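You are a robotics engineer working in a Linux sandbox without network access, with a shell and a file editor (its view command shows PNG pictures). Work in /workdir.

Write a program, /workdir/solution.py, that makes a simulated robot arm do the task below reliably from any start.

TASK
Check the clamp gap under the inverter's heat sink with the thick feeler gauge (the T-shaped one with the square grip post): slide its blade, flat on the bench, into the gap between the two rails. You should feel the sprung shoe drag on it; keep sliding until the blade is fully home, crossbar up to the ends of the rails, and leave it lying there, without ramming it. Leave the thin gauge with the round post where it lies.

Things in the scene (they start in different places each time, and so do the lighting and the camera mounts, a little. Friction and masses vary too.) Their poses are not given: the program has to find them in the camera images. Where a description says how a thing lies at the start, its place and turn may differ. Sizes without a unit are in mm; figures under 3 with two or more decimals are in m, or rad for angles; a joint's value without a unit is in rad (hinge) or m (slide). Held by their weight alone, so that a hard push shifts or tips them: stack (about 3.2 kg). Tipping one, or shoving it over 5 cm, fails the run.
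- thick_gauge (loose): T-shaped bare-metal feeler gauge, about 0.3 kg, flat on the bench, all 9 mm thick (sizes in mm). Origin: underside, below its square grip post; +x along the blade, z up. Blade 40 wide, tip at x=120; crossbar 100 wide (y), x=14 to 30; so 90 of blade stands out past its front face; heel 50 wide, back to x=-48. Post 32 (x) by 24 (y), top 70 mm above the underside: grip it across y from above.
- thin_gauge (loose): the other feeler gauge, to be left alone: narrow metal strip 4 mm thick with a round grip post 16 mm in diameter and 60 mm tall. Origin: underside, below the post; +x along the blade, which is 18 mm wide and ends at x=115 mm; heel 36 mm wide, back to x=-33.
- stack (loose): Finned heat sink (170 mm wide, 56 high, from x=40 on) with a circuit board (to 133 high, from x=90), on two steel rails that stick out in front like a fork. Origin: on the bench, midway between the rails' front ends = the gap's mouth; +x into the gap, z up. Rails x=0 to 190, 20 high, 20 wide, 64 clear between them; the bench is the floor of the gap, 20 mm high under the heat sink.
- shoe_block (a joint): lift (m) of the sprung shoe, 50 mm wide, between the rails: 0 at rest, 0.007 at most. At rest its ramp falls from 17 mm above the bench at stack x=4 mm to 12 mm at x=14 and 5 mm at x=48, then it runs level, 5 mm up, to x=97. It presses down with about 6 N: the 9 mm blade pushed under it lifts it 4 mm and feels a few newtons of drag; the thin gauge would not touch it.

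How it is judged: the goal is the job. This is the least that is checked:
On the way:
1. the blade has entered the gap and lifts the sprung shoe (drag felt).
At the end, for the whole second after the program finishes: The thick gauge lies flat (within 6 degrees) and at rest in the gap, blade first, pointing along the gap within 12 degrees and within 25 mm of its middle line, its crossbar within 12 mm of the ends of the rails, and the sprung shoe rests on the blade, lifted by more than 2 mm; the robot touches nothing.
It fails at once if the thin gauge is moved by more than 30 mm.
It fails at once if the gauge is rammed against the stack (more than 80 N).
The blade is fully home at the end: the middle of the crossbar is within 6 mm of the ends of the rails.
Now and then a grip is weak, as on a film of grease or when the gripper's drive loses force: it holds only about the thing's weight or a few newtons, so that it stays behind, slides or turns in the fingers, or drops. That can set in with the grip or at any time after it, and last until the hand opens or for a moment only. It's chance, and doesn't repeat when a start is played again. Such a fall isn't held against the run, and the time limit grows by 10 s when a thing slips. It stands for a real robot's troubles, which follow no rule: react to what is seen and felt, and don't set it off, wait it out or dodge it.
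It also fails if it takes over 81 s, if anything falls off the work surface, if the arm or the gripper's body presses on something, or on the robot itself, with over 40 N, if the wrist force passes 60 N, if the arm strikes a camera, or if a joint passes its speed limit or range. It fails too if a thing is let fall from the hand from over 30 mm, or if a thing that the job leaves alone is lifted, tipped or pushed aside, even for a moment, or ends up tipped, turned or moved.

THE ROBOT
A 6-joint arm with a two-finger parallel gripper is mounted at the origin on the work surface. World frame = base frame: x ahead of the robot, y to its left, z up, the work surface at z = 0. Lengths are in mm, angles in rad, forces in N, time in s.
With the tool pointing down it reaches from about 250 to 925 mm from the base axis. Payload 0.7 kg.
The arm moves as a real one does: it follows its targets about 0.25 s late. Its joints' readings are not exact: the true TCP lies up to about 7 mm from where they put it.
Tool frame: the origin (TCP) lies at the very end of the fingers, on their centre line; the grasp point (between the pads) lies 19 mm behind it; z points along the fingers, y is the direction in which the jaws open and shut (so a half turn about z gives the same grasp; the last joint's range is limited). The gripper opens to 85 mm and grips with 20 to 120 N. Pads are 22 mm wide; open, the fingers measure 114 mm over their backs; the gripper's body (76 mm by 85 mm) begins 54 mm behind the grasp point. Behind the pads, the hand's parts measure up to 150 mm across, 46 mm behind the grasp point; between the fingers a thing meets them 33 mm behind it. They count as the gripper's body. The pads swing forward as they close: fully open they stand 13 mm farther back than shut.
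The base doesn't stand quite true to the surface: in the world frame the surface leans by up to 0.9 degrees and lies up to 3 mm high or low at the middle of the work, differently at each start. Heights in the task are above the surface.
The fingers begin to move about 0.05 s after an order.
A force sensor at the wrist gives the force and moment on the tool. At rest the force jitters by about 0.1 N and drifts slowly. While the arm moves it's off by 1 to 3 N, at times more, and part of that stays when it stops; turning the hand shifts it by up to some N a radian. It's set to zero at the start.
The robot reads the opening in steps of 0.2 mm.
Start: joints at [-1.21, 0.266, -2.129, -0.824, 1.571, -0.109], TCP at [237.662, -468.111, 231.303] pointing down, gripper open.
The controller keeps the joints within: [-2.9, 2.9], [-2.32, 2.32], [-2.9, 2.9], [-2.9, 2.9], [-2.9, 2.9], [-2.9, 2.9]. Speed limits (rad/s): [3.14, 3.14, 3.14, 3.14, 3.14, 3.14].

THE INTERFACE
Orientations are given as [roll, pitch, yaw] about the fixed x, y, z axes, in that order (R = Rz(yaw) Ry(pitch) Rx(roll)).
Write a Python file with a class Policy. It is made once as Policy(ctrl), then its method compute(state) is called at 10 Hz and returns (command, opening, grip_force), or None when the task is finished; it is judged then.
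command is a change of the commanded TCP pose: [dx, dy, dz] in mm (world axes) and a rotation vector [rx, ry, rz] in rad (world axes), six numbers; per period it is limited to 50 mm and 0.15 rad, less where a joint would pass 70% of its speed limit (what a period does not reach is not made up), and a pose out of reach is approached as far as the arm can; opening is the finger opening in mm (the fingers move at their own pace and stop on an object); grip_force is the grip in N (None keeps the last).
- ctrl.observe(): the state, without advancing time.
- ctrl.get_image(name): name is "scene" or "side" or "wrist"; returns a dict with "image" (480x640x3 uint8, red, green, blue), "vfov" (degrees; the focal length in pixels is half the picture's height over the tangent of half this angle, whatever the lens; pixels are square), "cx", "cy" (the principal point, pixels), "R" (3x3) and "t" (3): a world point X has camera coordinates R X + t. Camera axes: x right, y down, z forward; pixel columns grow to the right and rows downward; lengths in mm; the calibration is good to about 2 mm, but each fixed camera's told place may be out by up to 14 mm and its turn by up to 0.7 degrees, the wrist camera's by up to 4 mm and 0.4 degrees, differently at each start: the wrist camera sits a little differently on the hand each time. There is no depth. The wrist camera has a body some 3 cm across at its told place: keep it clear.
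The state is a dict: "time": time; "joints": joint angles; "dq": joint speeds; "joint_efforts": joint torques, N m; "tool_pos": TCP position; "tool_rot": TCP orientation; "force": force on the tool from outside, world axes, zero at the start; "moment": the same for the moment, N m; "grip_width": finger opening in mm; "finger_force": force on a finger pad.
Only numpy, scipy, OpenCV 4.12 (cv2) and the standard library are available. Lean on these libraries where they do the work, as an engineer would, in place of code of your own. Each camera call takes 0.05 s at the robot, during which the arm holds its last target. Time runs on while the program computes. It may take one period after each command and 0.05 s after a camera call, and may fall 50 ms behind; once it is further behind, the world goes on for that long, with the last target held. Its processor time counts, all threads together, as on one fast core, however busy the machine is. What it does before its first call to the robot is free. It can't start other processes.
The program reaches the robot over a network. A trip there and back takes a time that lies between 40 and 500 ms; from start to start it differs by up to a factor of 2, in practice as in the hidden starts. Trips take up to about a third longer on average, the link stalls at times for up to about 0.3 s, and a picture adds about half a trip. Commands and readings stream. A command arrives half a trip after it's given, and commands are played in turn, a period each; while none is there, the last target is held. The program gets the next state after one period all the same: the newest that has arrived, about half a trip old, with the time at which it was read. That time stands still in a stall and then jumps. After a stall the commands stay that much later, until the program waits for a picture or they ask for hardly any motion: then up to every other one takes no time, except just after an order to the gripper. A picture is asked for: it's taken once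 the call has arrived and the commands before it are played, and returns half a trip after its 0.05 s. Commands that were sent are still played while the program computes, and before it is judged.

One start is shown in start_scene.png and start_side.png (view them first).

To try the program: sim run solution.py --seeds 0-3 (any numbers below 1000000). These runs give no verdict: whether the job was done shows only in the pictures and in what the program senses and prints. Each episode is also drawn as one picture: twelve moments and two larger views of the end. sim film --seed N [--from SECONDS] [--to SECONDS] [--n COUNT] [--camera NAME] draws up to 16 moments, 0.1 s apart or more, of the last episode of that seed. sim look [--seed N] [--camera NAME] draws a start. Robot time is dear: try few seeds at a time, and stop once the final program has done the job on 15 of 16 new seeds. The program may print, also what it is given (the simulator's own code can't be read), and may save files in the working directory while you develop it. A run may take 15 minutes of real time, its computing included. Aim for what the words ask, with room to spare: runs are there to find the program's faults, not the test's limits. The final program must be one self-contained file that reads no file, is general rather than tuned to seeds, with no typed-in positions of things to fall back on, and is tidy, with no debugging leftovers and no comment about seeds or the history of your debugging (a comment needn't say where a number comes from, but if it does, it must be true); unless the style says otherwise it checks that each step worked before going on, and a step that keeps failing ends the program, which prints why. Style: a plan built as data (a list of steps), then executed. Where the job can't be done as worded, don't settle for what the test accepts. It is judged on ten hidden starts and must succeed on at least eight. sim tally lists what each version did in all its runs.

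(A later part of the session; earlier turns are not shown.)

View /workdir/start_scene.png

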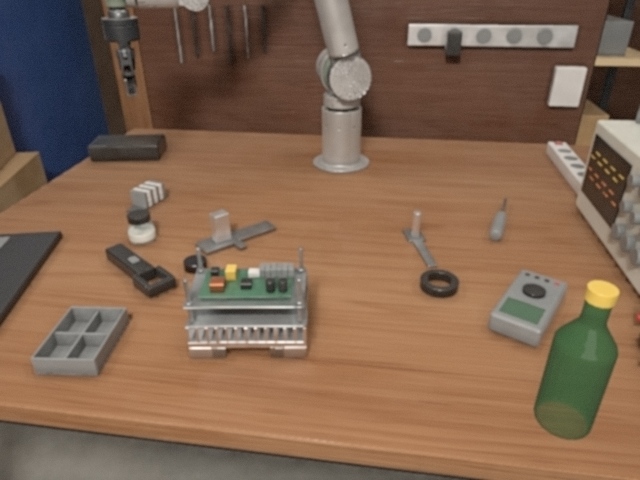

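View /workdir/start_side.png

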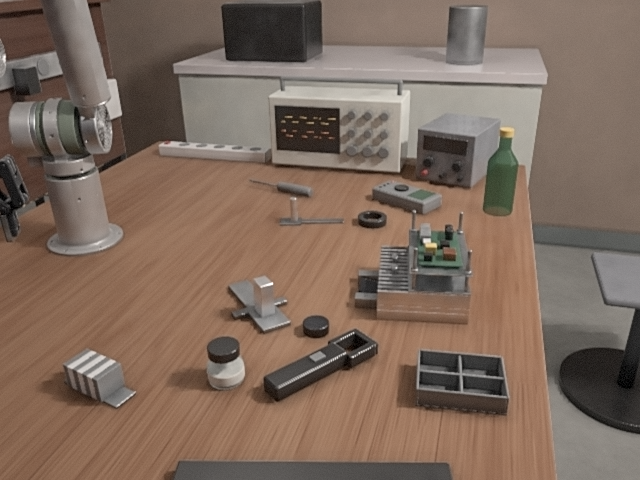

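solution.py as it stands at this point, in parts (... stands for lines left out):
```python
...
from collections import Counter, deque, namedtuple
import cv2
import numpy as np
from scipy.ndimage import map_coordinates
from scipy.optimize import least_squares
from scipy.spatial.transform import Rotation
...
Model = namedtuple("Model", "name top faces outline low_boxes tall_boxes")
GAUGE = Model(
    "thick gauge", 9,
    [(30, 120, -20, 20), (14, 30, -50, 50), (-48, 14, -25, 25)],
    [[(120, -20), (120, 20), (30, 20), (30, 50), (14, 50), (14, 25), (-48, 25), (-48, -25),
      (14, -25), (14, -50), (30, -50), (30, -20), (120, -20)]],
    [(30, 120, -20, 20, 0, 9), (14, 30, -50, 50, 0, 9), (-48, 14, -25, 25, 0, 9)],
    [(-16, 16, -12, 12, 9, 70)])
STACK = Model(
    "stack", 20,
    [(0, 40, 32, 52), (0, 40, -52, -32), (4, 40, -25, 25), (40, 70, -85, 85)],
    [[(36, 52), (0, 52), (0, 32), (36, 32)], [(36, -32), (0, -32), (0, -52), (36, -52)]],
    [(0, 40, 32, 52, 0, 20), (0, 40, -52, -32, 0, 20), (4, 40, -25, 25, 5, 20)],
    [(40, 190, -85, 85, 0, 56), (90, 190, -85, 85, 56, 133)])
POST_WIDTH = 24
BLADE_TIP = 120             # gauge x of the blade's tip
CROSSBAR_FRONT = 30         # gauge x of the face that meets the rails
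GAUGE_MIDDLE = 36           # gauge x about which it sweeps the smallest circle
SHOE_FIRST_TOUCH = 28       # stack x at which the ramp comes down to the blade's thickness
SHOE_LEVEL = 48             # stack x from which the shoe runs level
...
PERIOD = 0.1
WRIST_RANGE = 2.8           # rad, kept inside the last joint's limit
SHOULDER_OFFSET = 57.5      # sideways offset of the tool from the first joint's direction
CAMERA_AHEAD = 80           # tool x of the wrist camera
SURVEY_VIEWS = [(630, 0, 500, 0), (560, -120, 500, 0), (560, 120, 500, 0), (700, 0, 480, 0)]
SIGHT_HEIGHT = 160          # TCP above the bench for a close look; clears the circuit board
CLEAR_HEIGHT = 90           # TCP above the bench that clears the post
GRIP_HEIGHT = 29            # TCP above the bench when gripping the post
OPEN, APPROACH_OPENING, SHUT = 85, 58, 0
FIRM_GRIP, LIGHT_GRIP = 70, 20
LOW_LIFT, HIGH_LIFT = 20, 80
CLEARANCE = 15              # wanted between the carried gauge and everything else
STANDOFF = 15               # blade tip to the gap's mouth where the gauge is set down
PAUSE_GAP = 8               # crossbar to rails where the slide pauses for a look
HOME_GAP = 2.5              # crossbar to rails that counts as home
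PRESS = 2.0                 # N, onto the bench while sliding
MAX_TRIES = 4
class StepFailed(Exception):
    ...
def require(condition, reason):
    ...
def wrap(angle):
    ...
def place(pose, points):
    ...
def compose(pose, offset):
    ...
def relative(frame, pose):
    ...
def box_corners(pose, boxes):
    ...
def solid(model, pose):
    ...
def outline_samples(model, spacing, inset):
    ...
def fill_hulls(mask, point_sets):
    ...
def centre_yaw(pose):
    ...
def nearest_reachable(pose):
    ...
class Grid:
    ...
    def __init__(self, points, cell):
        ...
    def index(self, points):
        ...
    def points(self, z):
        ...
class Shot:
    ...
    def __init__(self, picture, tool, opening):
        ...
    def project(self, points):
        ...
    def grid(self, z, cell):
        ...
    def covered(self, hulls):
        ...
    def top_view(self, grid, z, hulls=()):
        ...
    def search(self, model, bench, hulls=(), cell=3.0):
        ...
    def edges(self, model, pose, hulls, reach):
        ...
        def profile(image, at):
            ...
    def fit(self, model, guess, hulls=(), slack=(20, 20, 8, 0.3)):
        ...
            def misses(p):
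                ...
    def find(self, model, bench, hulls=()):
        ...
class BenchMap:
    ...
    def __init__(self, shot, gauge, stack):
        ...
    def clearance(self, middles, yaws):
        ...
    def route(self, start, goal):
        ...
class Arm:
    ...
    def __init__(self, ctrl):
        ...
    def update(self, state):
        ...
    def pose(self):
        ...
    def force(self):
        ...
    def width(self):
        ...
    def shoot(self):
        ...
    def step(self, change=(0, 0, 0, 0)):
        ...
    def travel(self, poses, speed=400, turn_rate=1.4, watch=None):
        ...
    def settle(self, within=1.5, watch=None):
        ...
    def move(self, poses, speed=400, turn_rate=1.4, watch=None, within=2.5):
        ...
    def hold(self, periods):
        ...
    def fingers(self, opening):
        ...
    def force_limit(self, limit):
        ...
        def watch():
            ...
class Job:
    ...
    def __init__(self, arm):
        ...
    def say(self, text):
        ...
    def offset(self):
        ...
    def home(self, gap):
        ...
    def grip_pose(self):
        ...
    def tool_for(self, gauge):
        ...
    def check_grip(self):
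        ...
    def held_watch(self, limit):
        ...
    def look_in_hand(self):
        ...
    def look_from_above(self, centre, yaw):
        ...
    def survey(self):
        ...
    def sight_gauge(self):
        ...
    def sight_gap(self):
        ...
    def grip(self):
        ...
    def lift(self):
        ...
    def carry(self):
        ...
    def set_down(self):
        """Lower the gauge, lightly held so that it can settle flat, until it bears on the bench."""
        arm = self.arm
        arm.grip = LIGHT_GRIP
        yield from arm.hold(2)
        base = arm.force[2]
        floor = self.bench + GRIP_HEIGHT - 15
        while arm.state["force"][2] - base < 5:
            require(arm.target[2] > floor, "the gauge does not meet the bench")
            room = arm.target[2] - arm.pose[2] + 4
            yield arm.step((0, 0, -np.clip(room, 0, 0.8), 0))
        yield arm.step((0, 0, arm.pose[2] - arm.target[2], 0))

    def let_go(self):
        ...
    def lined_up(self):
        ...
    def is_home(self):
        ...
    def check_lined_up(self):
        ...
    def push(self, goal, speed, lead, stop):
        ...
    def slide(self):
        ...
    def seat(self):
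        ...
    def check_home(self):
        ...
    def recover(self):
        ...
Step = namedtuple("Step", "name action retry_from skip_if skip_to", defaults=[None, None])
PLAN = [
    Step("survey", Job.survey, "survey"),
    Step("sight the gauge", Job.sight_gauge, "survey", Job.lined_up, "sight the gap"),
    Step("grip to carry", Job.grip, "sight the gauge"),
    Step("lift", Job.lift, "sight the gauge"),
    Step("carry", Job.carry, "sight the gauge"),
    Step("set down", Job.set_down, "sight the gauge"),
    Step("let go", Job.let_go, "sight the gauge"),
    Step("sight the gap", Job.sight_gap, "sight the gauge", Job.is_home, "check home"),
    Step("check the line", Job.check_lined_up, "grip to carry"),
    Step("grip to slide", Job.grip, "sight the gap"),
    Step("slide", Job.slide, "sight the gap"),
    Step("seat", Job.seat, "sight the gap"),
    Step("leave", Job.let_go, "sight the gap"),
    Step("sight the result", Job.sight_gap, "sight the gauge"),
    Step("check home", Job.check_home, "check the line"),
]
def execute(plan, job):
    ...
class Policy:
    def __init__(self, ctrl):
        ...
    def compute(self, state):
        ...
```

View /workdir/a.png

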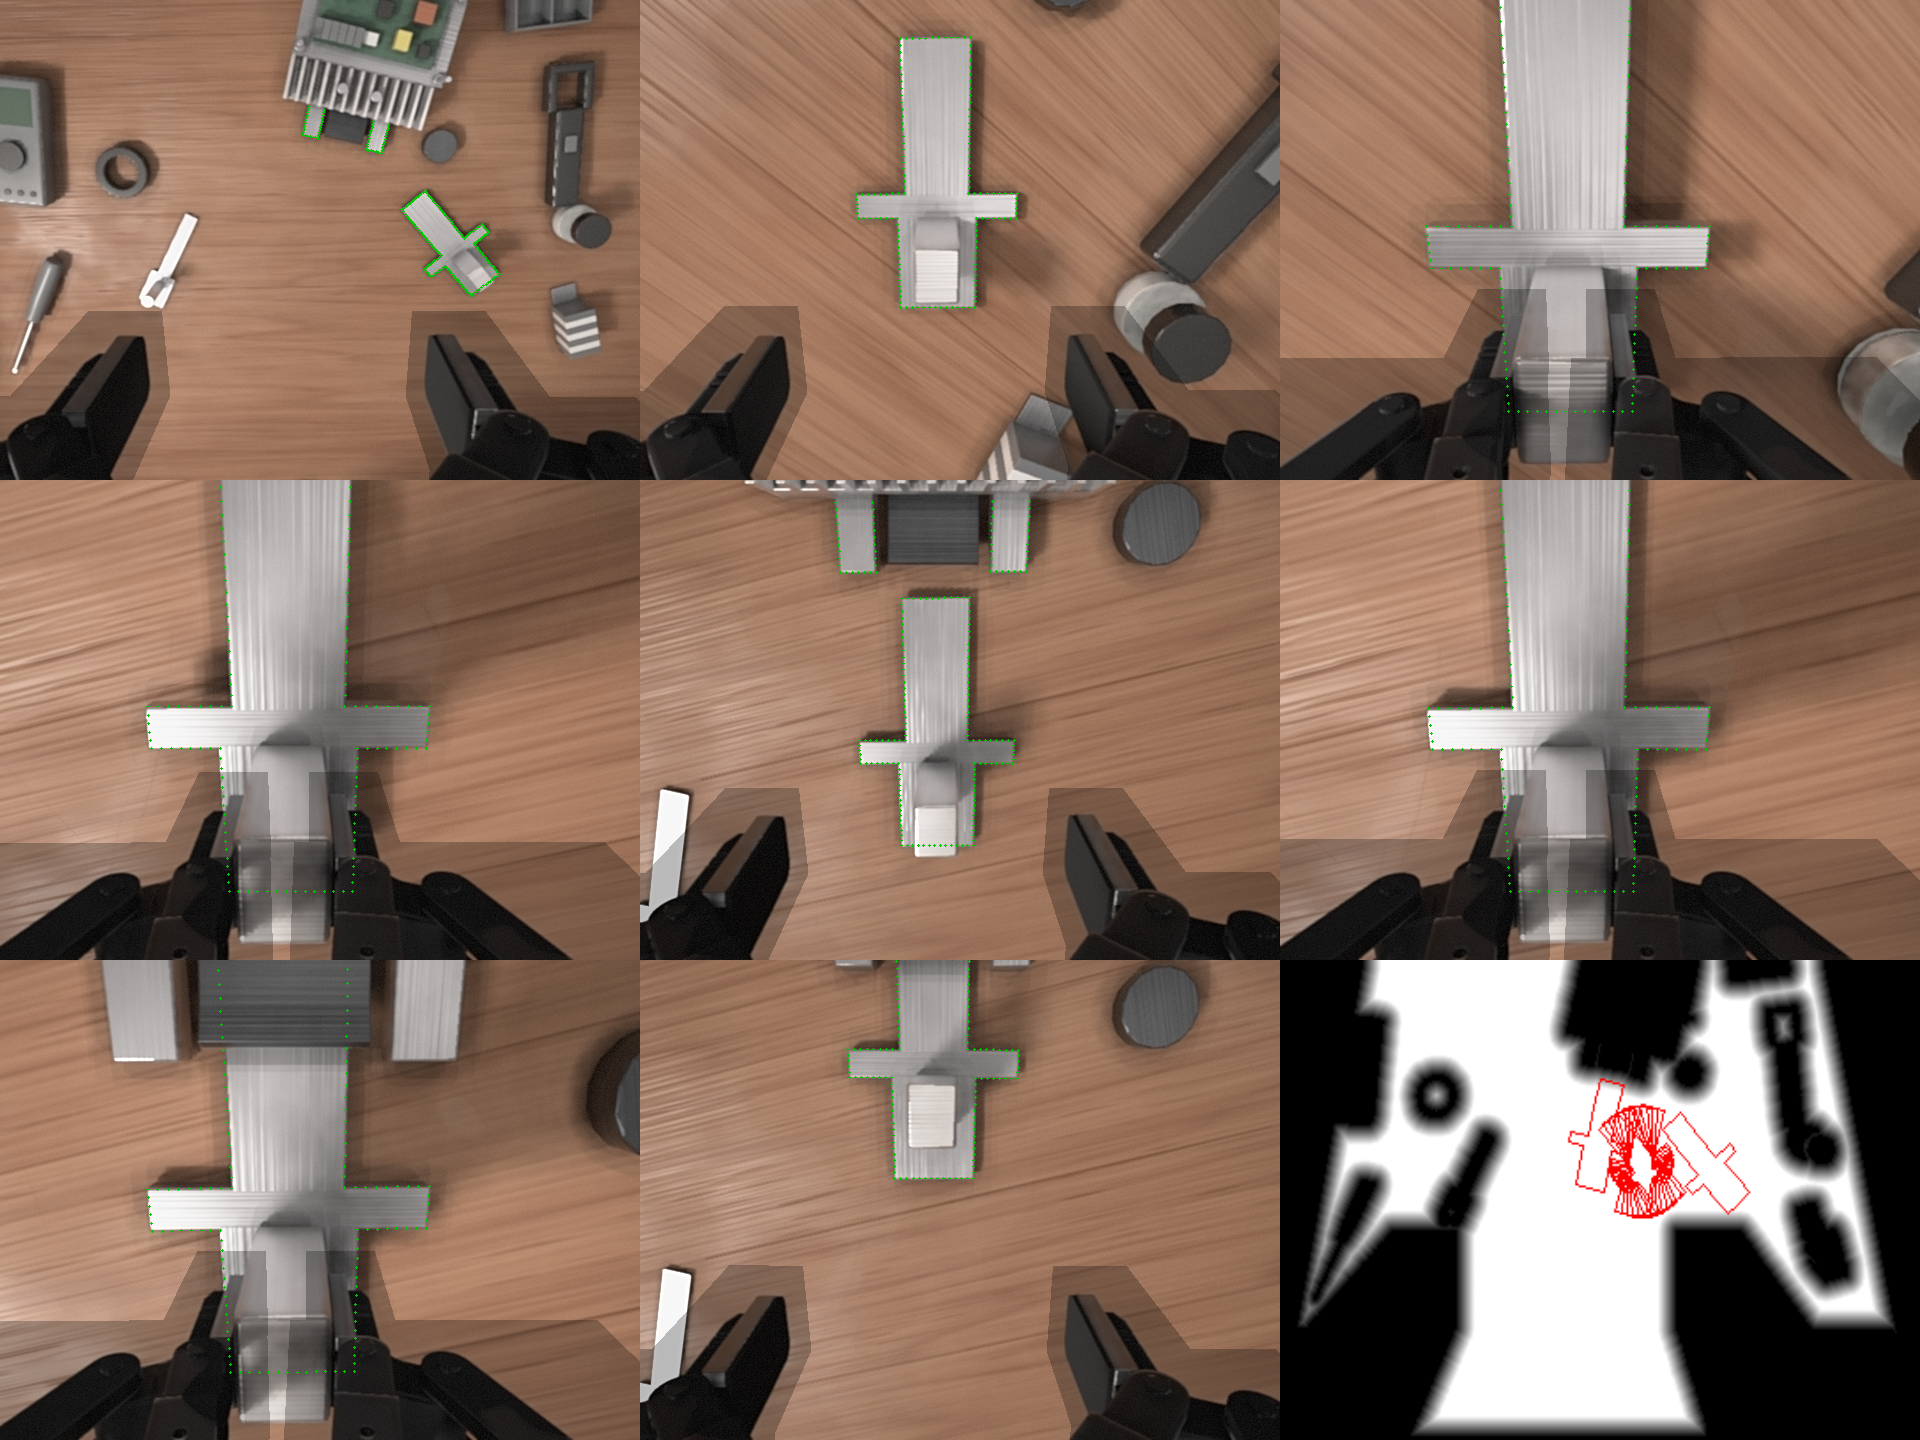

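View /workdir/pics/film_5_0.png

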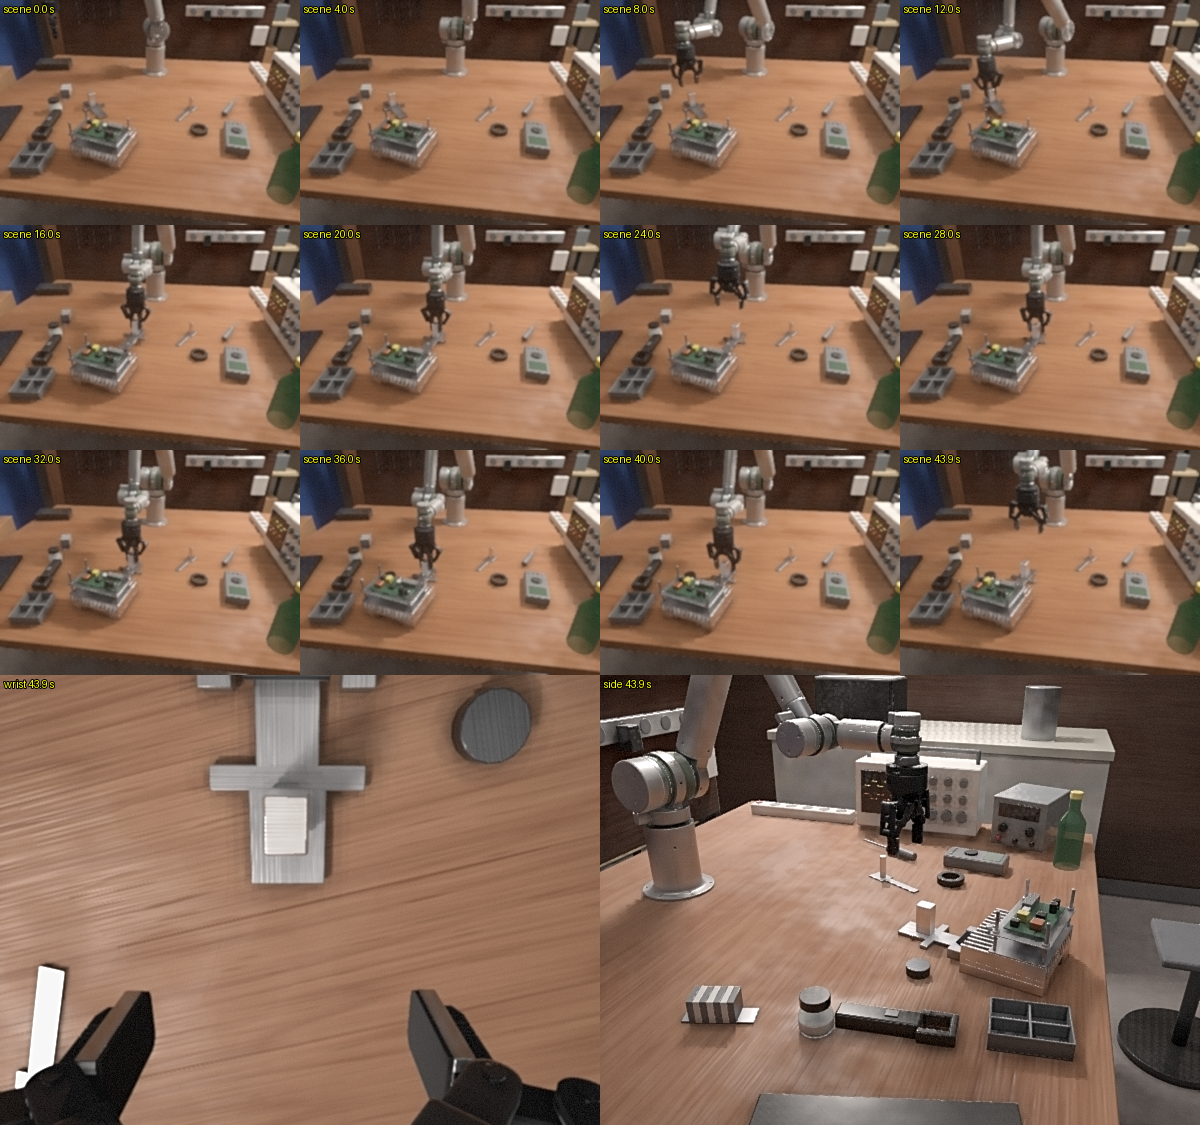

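```bash
cd /workdir; cat > an.py <<'E'
import pickle,cv2,numpy as np
from solution import *
np.set_printoptions(precision=2,suppress=True,linewidth=200)
L=pickle.load(open('d/r_1950552.pkl','rb'))
F={(n,m):p for n,m,g,p,h in L['fits']}
st0=F[4,'stack']
for i in (6,):
    s=Shot(*L['pics'][i]); g=F[i,'thick gauge']
    p=s.fit(STACK,compose(st0,(36,0,0,0)),solid(GAUGE,g)); print(relative(st0,p),'tip',relative(p,compose(g,(120,0,0,0))))
for st,t,op in L['log']:
    if 31.4<st['time']<33.6:
        tool=np.append(st['tool_pos'],st['tool_rot'][2]); r=relative(st0,tool)
        Rz=Rotation.from_euler('z',-st0[3])
        print(round(st['time'],2),round(r[0]+120,1),round(r[2],2),Rz.apply(st['force']-[-.55,.1,0]),Rz.apply(st['moment']-[0,.025,0]),np.degrees(wrap(st['tool_rot'][:2]-[np.pi,0])))
cv2.imwrite('b.png',cv2.resize(L['pics'][6][0]['image'][:300,80:500,::-1],None,fx=3,fy=3,interpolation=cv2.INTER_CUBIC))
E
python3 an.py; sim film --seed 0 --from 31.5 --to 34.5 --n 6 --camera side
```

View /workdir/b.png

```text
[36.01 -0.15  0.19 -0.  ] tip [46.06  0.75 -0.58  0.01]
31.48 15.3 30.47 [-0.66 -0.08 -0.61] [ 0.03 -0.11  0.  ] [-0.02  0.19]
31.58 17.3 30.57 [-0.73 -0.15 -1.92] [ 0.02 -0.03  0.01] [-0.02  0.18]
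31.66 18.8 30.65 [-0.41  0.03 -2.65] [0.01 0.02 0.01] [-0.02  0.17]
31.78 21.5 30.8 [-0.05  0.11 -3.41] [0.   0.08 0.  ] [-0.02  0.15]
31.82 22.3 30.89 [ 0.14  0.05 -3.05] [0.   0.08 0.01] [-0.02  0.13]
31.82 22.3 30.89 [ 0.14  0.05 -3.05] [0.   0.08 0.01] [-0.02  0.13]
32.09 28.6 30.93 [-0.79  0.04 -5.12] [0.03 0.42 0.01] [-0.02  0.15]
32.2 31.0 30.86 [-3.65 -0.06 -3.2 ] [0.12 0.84 0.02] [-0.02  0.17]
32.27 32.9 30.91 [-3.55 -0.12 -4.24] [0.12 0.88 0.01] [-0.02  0.16]
32.39 35.2 30.93 [-3.59  0.21 -4.24] [0.11 0.96 0.01] [-0.02  0.14]
32.47 36.8 30.94 [-3.75 -0.12 -4.59] [0.11 1.01 0.02] [-0.01  0.12]
32.59 39.4 30.96 [-3.57 -0.51 -5.17] [0.1  1.05 0.01] [-0.01  0.1 ]
32.67 41.0 30.93 [-3.52 -0.28 -5.31] [0.1  1.08 0.01] [-0.01  0.09]
32.76 42.7 30.92 [-3.67 -0.12 -5.01] [0.1  1.1  0.01] [-0.01  0.07]
32.89 45.8 30.9 [-3.71 -0.27 -5.54] [0.1  1.15 0.01] [-0.01  0.06]
32.98 47.5 30.68 [-8.62 -0.37 -1.77] [ 0.09  1.68 -0.03] [-0.01  0.11]
33.08 49.8 30.77 [-6.88 -0.26 -3.08] [ 0.06  1.58 -0.04] [-0.01  0.09]
33.19 52.7 30.7 [-6.72  0.12 -2.76] [ 0.1   1.58 -0.03] [-0.01  0.08]
33.27 54.6 30.67 [-6.56  0.11 -2.95] [0.15 1.55 0.02] [-0.01  0.08]
33.38 57.3 30.62 [-7.13  0.14 -2.63] [0.15 1.54 0.02] [-0.01  0.07]
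33.49 60.1 30.57 [-7.33  0.31 -2.62] [0.14 1.54 0.02] [-0.01  0.06]
33.59 62.6 30.51 [-7.06  0.09 -2.5 ] [0.13 1.53 0.02] [-0.01  0.06]
picture: /workdir/pics/part_0_0.png
```

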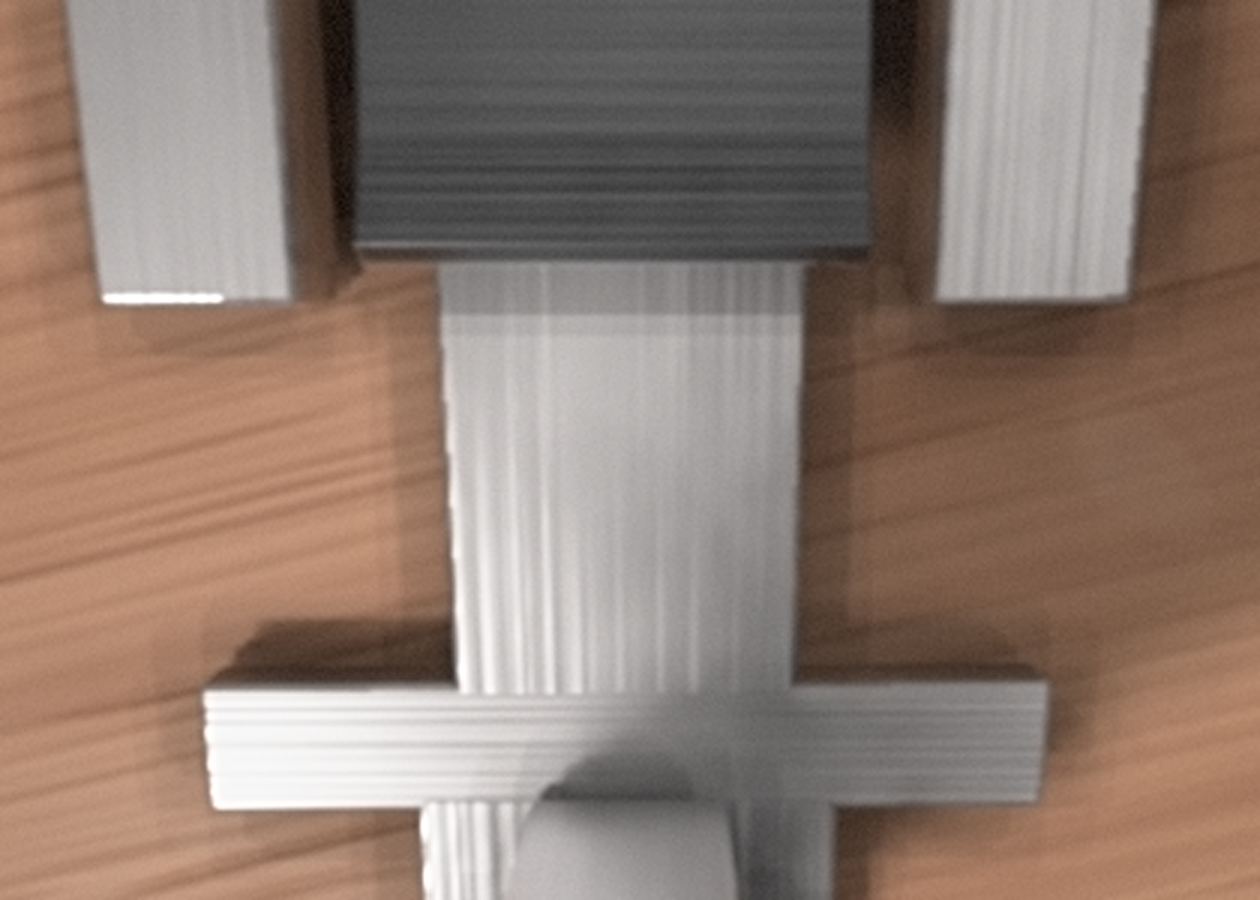

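```bash
cd /workdir; cat > exp.py <<'E'

def rawmove(self, d, rot, n, zc=True, rec=None):
    arm=self.arm
    for i in range(n+ (11 if rec is not None else 0)):
        f=arm.state['force']-self.free_force
        k=1/n if i<n else 0
        ch=np.append(np.array(d)*k,rot[2]*k)
        if zc: ch[2]+=np.clip(0.008*(f[2]-0),-0.05,0.1)
        c,o,g=arm.step(ch); c[3:5]=np.array(rot[:2])*k
        if rec is not None:
            tip=relative(self.stack,compose(compose(arm.pose,self.in_hand),(120,0,0,0)))
            rec.append((tip[0],*Rotation.from_euler('z',-self.stack[3]).apply(f)[[0,2]]))
        yield c,o,g
def experiment(self):
    arm=self.arm
    self.look_in_hand()
    Rz=Rotation.from_euler('z',self.stack[3])
    tip=self.offset()[0]+90
    yield from rawmove(self,Rz.apply([15-tip,0,0.3]),(0,0,0),10)
    tip=15
    for v,yaw,roll,end in TRIALS:
        rot=Rz.apply([roll,0,yaw]); d=Rz.apply([0,-120*yaw+29*roll,50*abs(roll)])
        if yaw or roll: yield from rawmove(self,d,rot,5,False)
        rec=[]
        yield from rawmove(self,Rz.apply([end-tip,0,0]),(0,0,0),int(round((end-tip)/v*10)),not roll,rec)
        shot=arm.shoot(); g=compose(arm.pose,self.in_hand)
        best=None
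        for sh in (0,max(end-46,0)):
            try: best=shot.fit(STACK,compose(self.stack,(sh,0,0,0)),solid(GAUGE,g)); break
            except StepFailed: pass
        print('TRIAL',v,yaw,roll,'stack moved',relative(self.stack,best))
        print(' '.join(f'{a:.0f}:{-b:.1f}/{c:.0f}' for a,b,c in rec))
        self.stack[:2]=best[:2]
        tip=relative(self.stack,compose(compose(arm.target,self.in_hand),(120,0,0,0)))[0]
        yield from rawmove(self,Rz.apply([15-tip,0,0]),(0,0,0),10,not roll); tip=15
        if yaw or roll: yield from rawmove(self,-d,-rot,5,False)
        if arm.state['time']>73: break
TRIALS=[(50,0,0,62),(90,0,0,66),(25,.06,.025,56),(25,.06,0,54),(25,0,0.02,54),(25,0.04,0.015,54),(10,0,0,51)]
PLAN=PLAN[:10]+[Step('exp',experiment,'exp')]
for i,s in enumerate(PLAN): PLAN[i]=s._replace(skip_if=None)
E
sed -i 's/room = arm.target\[2\] - arm.pose\[2\] + 4/room = arm.target[2] - arm.pose[2] + 4 + max(arm.pose[2] - floor - 20, 0)/' solution.py
cat solution.py exp.py tail.py > dev.py; sim run dev.py --seeds 0-1 | grep -v '  fit'
```

```text
seed 0: ran (65.48 s, 0.18 s of it while the program computed)
  peaks (forces smoothed over 0.04 s; joint_speed as a share of its limit): {'wrist_N': 11.98, 'joint_speed': 0.41}
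  printed:
      0.0 s  survey
      2.8 s  sight the gauge
      6.1 s  grip to carry
     10.1 s  lift
     11.6 s  carry
     15.5 s  set down
     19.3 s  let go
     20.7 s  sight the gap
     22.2 s  crossbar 105.9 mm from the rails, -0.3 mm off the middle line, turned -0.2 degrees
     22.2 s  check the line
     22.2 s  grip to slide
     26.5 s  exp
    TRIAL 50 0 0 stack moved [12.76 -0.31  0.29 -0.  ]
    -8:0.5/-3 -5:0.7/-2 -5:0.7/-2 -5:0.7/-2 5:0.3/-3 8:0.2/-3 10:-0.0/-3 11:0.1/-2 12:0.5/-2 15:0.2/-3 21:0.1/-2 25:0.3/-2 29:3.4/-1 34:4.6/-1 41:4.8/-0 46:4.9/-0 50:9.7/6 56:6.7/1 59:7.6/2 59:7.8/2
    TRIAL 90 0 0 stack moved [ 1.27 -0.09  0.39  0.  ]
    41:-2.6/6 38:-2.3/5 36:-2.6/5 34:-2.3/5 30:-2.3/4 26:-2.0/4 24:-1.7/3 20:-0.8/3 19:-0.2/2 23:1.0/-2 28:0.7/-5 36:2.8/-4 45:3.5/-5 54:2.1/-6 61:1.7/-6 63:1.6/-7 65:1.6/-7
    TRIAL 25 0.06 0.025 stack moved [ 0.11 -0.04  0.25 -0.  ]
    25:-0.6/-2 22:-0.2/-2 18:-0.0/-3 16:0.1/-3 15:0.2/-4 15:-0.7/-3 15:-0.3/-4 15:-0.0/-3 16:0.6/-2 19:-0.3/-3 22:0.6/-6 24:1.5/-7 27:2.1/-8 29:2.1/-9 32:2.3/-9 34:2.5/-9 38:2.8/-8 40:2.6/-8 43:3.2/-8 45:3.2/-8 48:3.7/-8 51:2.4/-9 53:1.2/-10 55:0.7/-10 55:1.0/-10 56:1.0/-10 56:1.3/-10
    TRIAL 25 0.06 0 stack moved [-0.03  0.01  0.29 -0.  ]
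    16:-0.1/-4 16:0.2/-4 16:0.3/-3 16:0.1/-3 16:0.3/-3 16:-0.1/-3 16:-0.3/-3 16:-0.2/-4 16:1.0/1 19:0.4/-1 22:0.3/-1 25:0.9/-0 27:0.5/-0 30:3.3/3 31:5.0/4 34:5.1/4 37:5.3/5 38:5.5/4 42:5.5/4 44:5.8/4 47:5.7/4 48:4.9/3 51:3.4/2 53:4.0/2 53:3.7/2 53:3.5/2 54:3.4/1
    TRIAL 25 0 0.02 stack moved [ 5.08  0.8   0.27 -0.01]
    15:0.2/2 15:0.3/1 15:0.2/0 15:0.1/-3 15:-0.0/-2 15:0.1/-3 15:-0.1/-4 15:0.0/-3 16:1.3/2 18:0.1/-4 21:-0.4/-4 24:0.8/-6 26:1.7/-8 28:1.8/-8 31:2.9/-7 34:2.6/-7 36:2.6/-7 39:2.9/-7 41:3.0/-7 44:3.1/-7 46:3.1/-7 49:8.5/-4 50:6.0/-5 52:6.4/-5 53:6.5/-5 53:6.5/-5 54:6.6/-5
    TRIAL 25 0.04 0.015 stack moved [-0.06 -0.05  0.14 -0.01]
    16:-0.1/-4 16:-0.0/-3 16:-0.1/-4 15:-0.2/-4 15:-0.1/-4 15:-0.3/-4 15:0.0/-3 15:-0.1/-3 15:0.9/-3 19:-0.7/-3 22:0.6/-5 24:1.3/-6 26:1.1/-6 28:1.6/-7 31:3.2/-6 34:3.3/-6 37:3.3/-6 39:3.3/-6 41:3.1/-6 43:3.5/-6 46:3.3/-6 49:3.3/-6 51:1.3/-8 53:1.3/-8 53:1.5/-8 54:1.6/-8 54:1.6/-8
    TRIAL 10 0 0 stack moved [ 1.64  0.02  0.19 -0.01]
    23:-0.1/-3 19:0.0/-4 17:-0.1/-3 16:-0.2/-3 16:0.2/-3 16:0.3/-3 15:0.1/-3 15:-0.2/-3 15:0.3/-3 16:0.1/-3 18:0.1/-3 19:0.1/-3 20:-0.3/-3 21:0.1/-3 22:0.2/-3 23:0.3/-3 24:-0.0/-3 25:0.4/-2 26:0.4/-2 27:0.3/-1 28:0.5/-1 29:0.6/-1 30:1.8/1 31:5.2/5 32:5.2/5 33:5.1/5 34:5.1/5 35:5.5/5 36:5.3/5 36:5.2/5 38:5.3/5 39:5.5/5 40:5.5/5 41:5.5/4 42:5.4/4 42:5.3/4 43:5.4/4 44:5.2/4 45:5.2/4 46:5.3/3 47:5.3/3 48:8.8/7 49:9.1/5 49:8.6/5 50:9.0/5 50:8.9/5 50:8.8/5
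     63.7 s  done
    d/r_1966399.pkl
seed 1: ran (63.43 s, 0.17 s of it while the program computed)
  peaks (forces smoothed over 0.04 s; joint_speed as a share of its limit): {'wrist_N': 22.38, 'joint_speed': 0.43}
  printed:
      0.0 s  survey
      2.7 s  sight the gauge
      5.8 s  grip to carry
      9.6 s  lift
     10.9 s  carry
     15.1 s  set down
     19.2 s  let go
     20.5 s  sight the gap
     22.0 s  crossbar 105.2 mm from the rails, -0.5 mm off the middle line, turned +0.8 degrees
     22.0 s  check the line
     22.0 s  grip to slide
     25.8 s  exp
    TRIAL 50 0 0 stack moved [ 1.16 -0.02  0.47 -0.  ]
    -7:3.0/9 -4:3.0/8 -1:2.7/7 2:2.3/6 5:2.4/6 8:2.6/5 12:2.0/3 18:0.9/1 24:0.7/-0 29:4.8/1 34:4.5/0 39:4.7/-1 44:4.6/-1 49:4.4/-3 55:2.1/-5 58:2.3/-6 60:2.2/-7 60:1.9/-8 61:1.8/-9 61:1.8/-9
    TRIAL 90 0 0 stack moved [ 0.93 -0.03  0.54 -0.  ]
    43:-0.6/-7 39:-0.0/-7 35:-0.3/-7 30:0.1/-7 25:0.2/-5 21:0.9/-4 21:0.7/-4 24:1.8/-7 30:3.0/-9 39:3.6/-9 47:8.6/-6 56:1.2/-10 61:1.2/-10 64:2.0/-9 65:2.1/-9 65:2.1/-9 66:2.0/-9
    TRIAL 25 0.06 0.025 stack moved [-0.22  0.    0.43 -0.  ]
    21:-0.6/3 18:-0.8/2 16:-0.2/2 16:0.3/1 15:-0.2/4 14:-0.7/6 14:2.1/9 15:2.7/8 17:1.7/4 20:0.7/-3 22:1.1/-5 25:2.1/-3 28:4.5/-1 31:4.5/-1 34:4.7/-1 37:4.9/-0 39:5.1/-0 42:5.1/-0 45:5.3/-0 47:6.1/0 50:3.3/-2 53:3.3/-2 54:3.2/-2 55:3.6/-2 55:3.5/-2 55:3.4/-3 55:3.2/-3
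    TRIAL 25 0.06 0 stack moved [ 0.03 -0.05  0.37 -0.  ]
    15:0.3/-3 15:0.3/-3 15:0.2/-3 15:0.3/-1 15:0.1/2 15:-0.2/5 16:1.7/5 18:1.9/6 20:2.1/6 22:2.3/6 24:1.7/6 26:1.8/5 28:6.2/9 29:5.9/8 32:6.3/8 34:6.4/8 37:6.1/7 39:6.4/7 41:6.3/6 44:6.2/5 46:4.7/3 49:4.6/3 51:3.9/1 52:2.9/0 53:3.1/-1 53:2.7/-1 53:2.8/-2
    TRIAL 25 0 0.02 stack moved [ 4.69  0.94  0.37 -0.01]
    15:0.1/-2 15:0.3/-3 16:0.1/-3 16:0.3/-3 15:0.5/-3 15:0.2/-2 15:1.4/2 17:1.1/0 19:0.3/-3 21:1.6/-5 24:2.0/-7 26:2.8/-7 28:3.3/-6 31:3.5/-6 34:3.3/-6 37:3.4/-6 39:3.7/-6 42:3.8/-6 44:3.8/-6 46:9.5/-3 48:7.3/-4 51:6.7/-4 53:1.4/-8 54:1.9/-8 54:1.9/-8 54:1.8/-8 54:1.9/-8
    TRIAL 25 0.04 0.015 stack moved [-0.13 -0.09  0.35 -0.01]
    15:0.4/-3 15:0.5/-3 15:0.0/-3 15:0.1/-3 15:0.3/-3 14:1.0/-3 15:0.5/-3 17:0.2/-3 19:0.3/-3 21:0.2/-3 23:0.7/-3 26:1.3/-2 28:4.6/1 31:4.8/-1 33:4.7/-2 35:4.6/-2 38:4.6/-2 41:4.2/-3 43:4.8/-3 46:4.7/-3 49:2.4/-5 51:2.4/-6 52:2.4/-6 53:2.4/-6 53:2.4/-6 53:2.5/-7 54:2.3/-7
    TRIAL 10 0 0 stack moved [ 0.22  0.08  0.32 -0.01]
    19:0.5/-3 17:-0.0/-3 16:0.2/-3 15:0.4/-3 15:0.6/-3 15:0.4/-3 16:0.2/-3 16:0.3/-3 16:0.3/-3 18:0.4/-3 19:0.2/-3 20:0.4/-3 21:0.2/-3 22:0.2/-3 23:0.7/-3 24:0.6/-2 25:0.6/-2 26:0.6/-2 27:0.8/-2 28:2.2/-0 29:5.3/2 30:5.1/2 31:5.2/3 32:5.0/3 33:5.3/3 34:5.6/3 35:5.5/3 36:5.7/3 37:5.5/2 38:5.5/3 39:5.3/2 40:5.5/2 41:5.7/2 42:5.5/2 43:5.2/1 44:5.2/2 45:5.6/1 46:8.9/4 47:3.8/-0 48:3.9/-0 49:3.8/-1 50:3.5/-1 51:3.2/-1 51:3.4/-2 51:3.4/-2 51:3.3/-2 51:3.5/-2
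     61.8 s  done
    d/r_1965208.pkl
seed 0 drawn, picture: /workdir/pics/film_7_0.png
seed 1 drawn, picture: /workdir/pics/film_7_1.png
2 run
```

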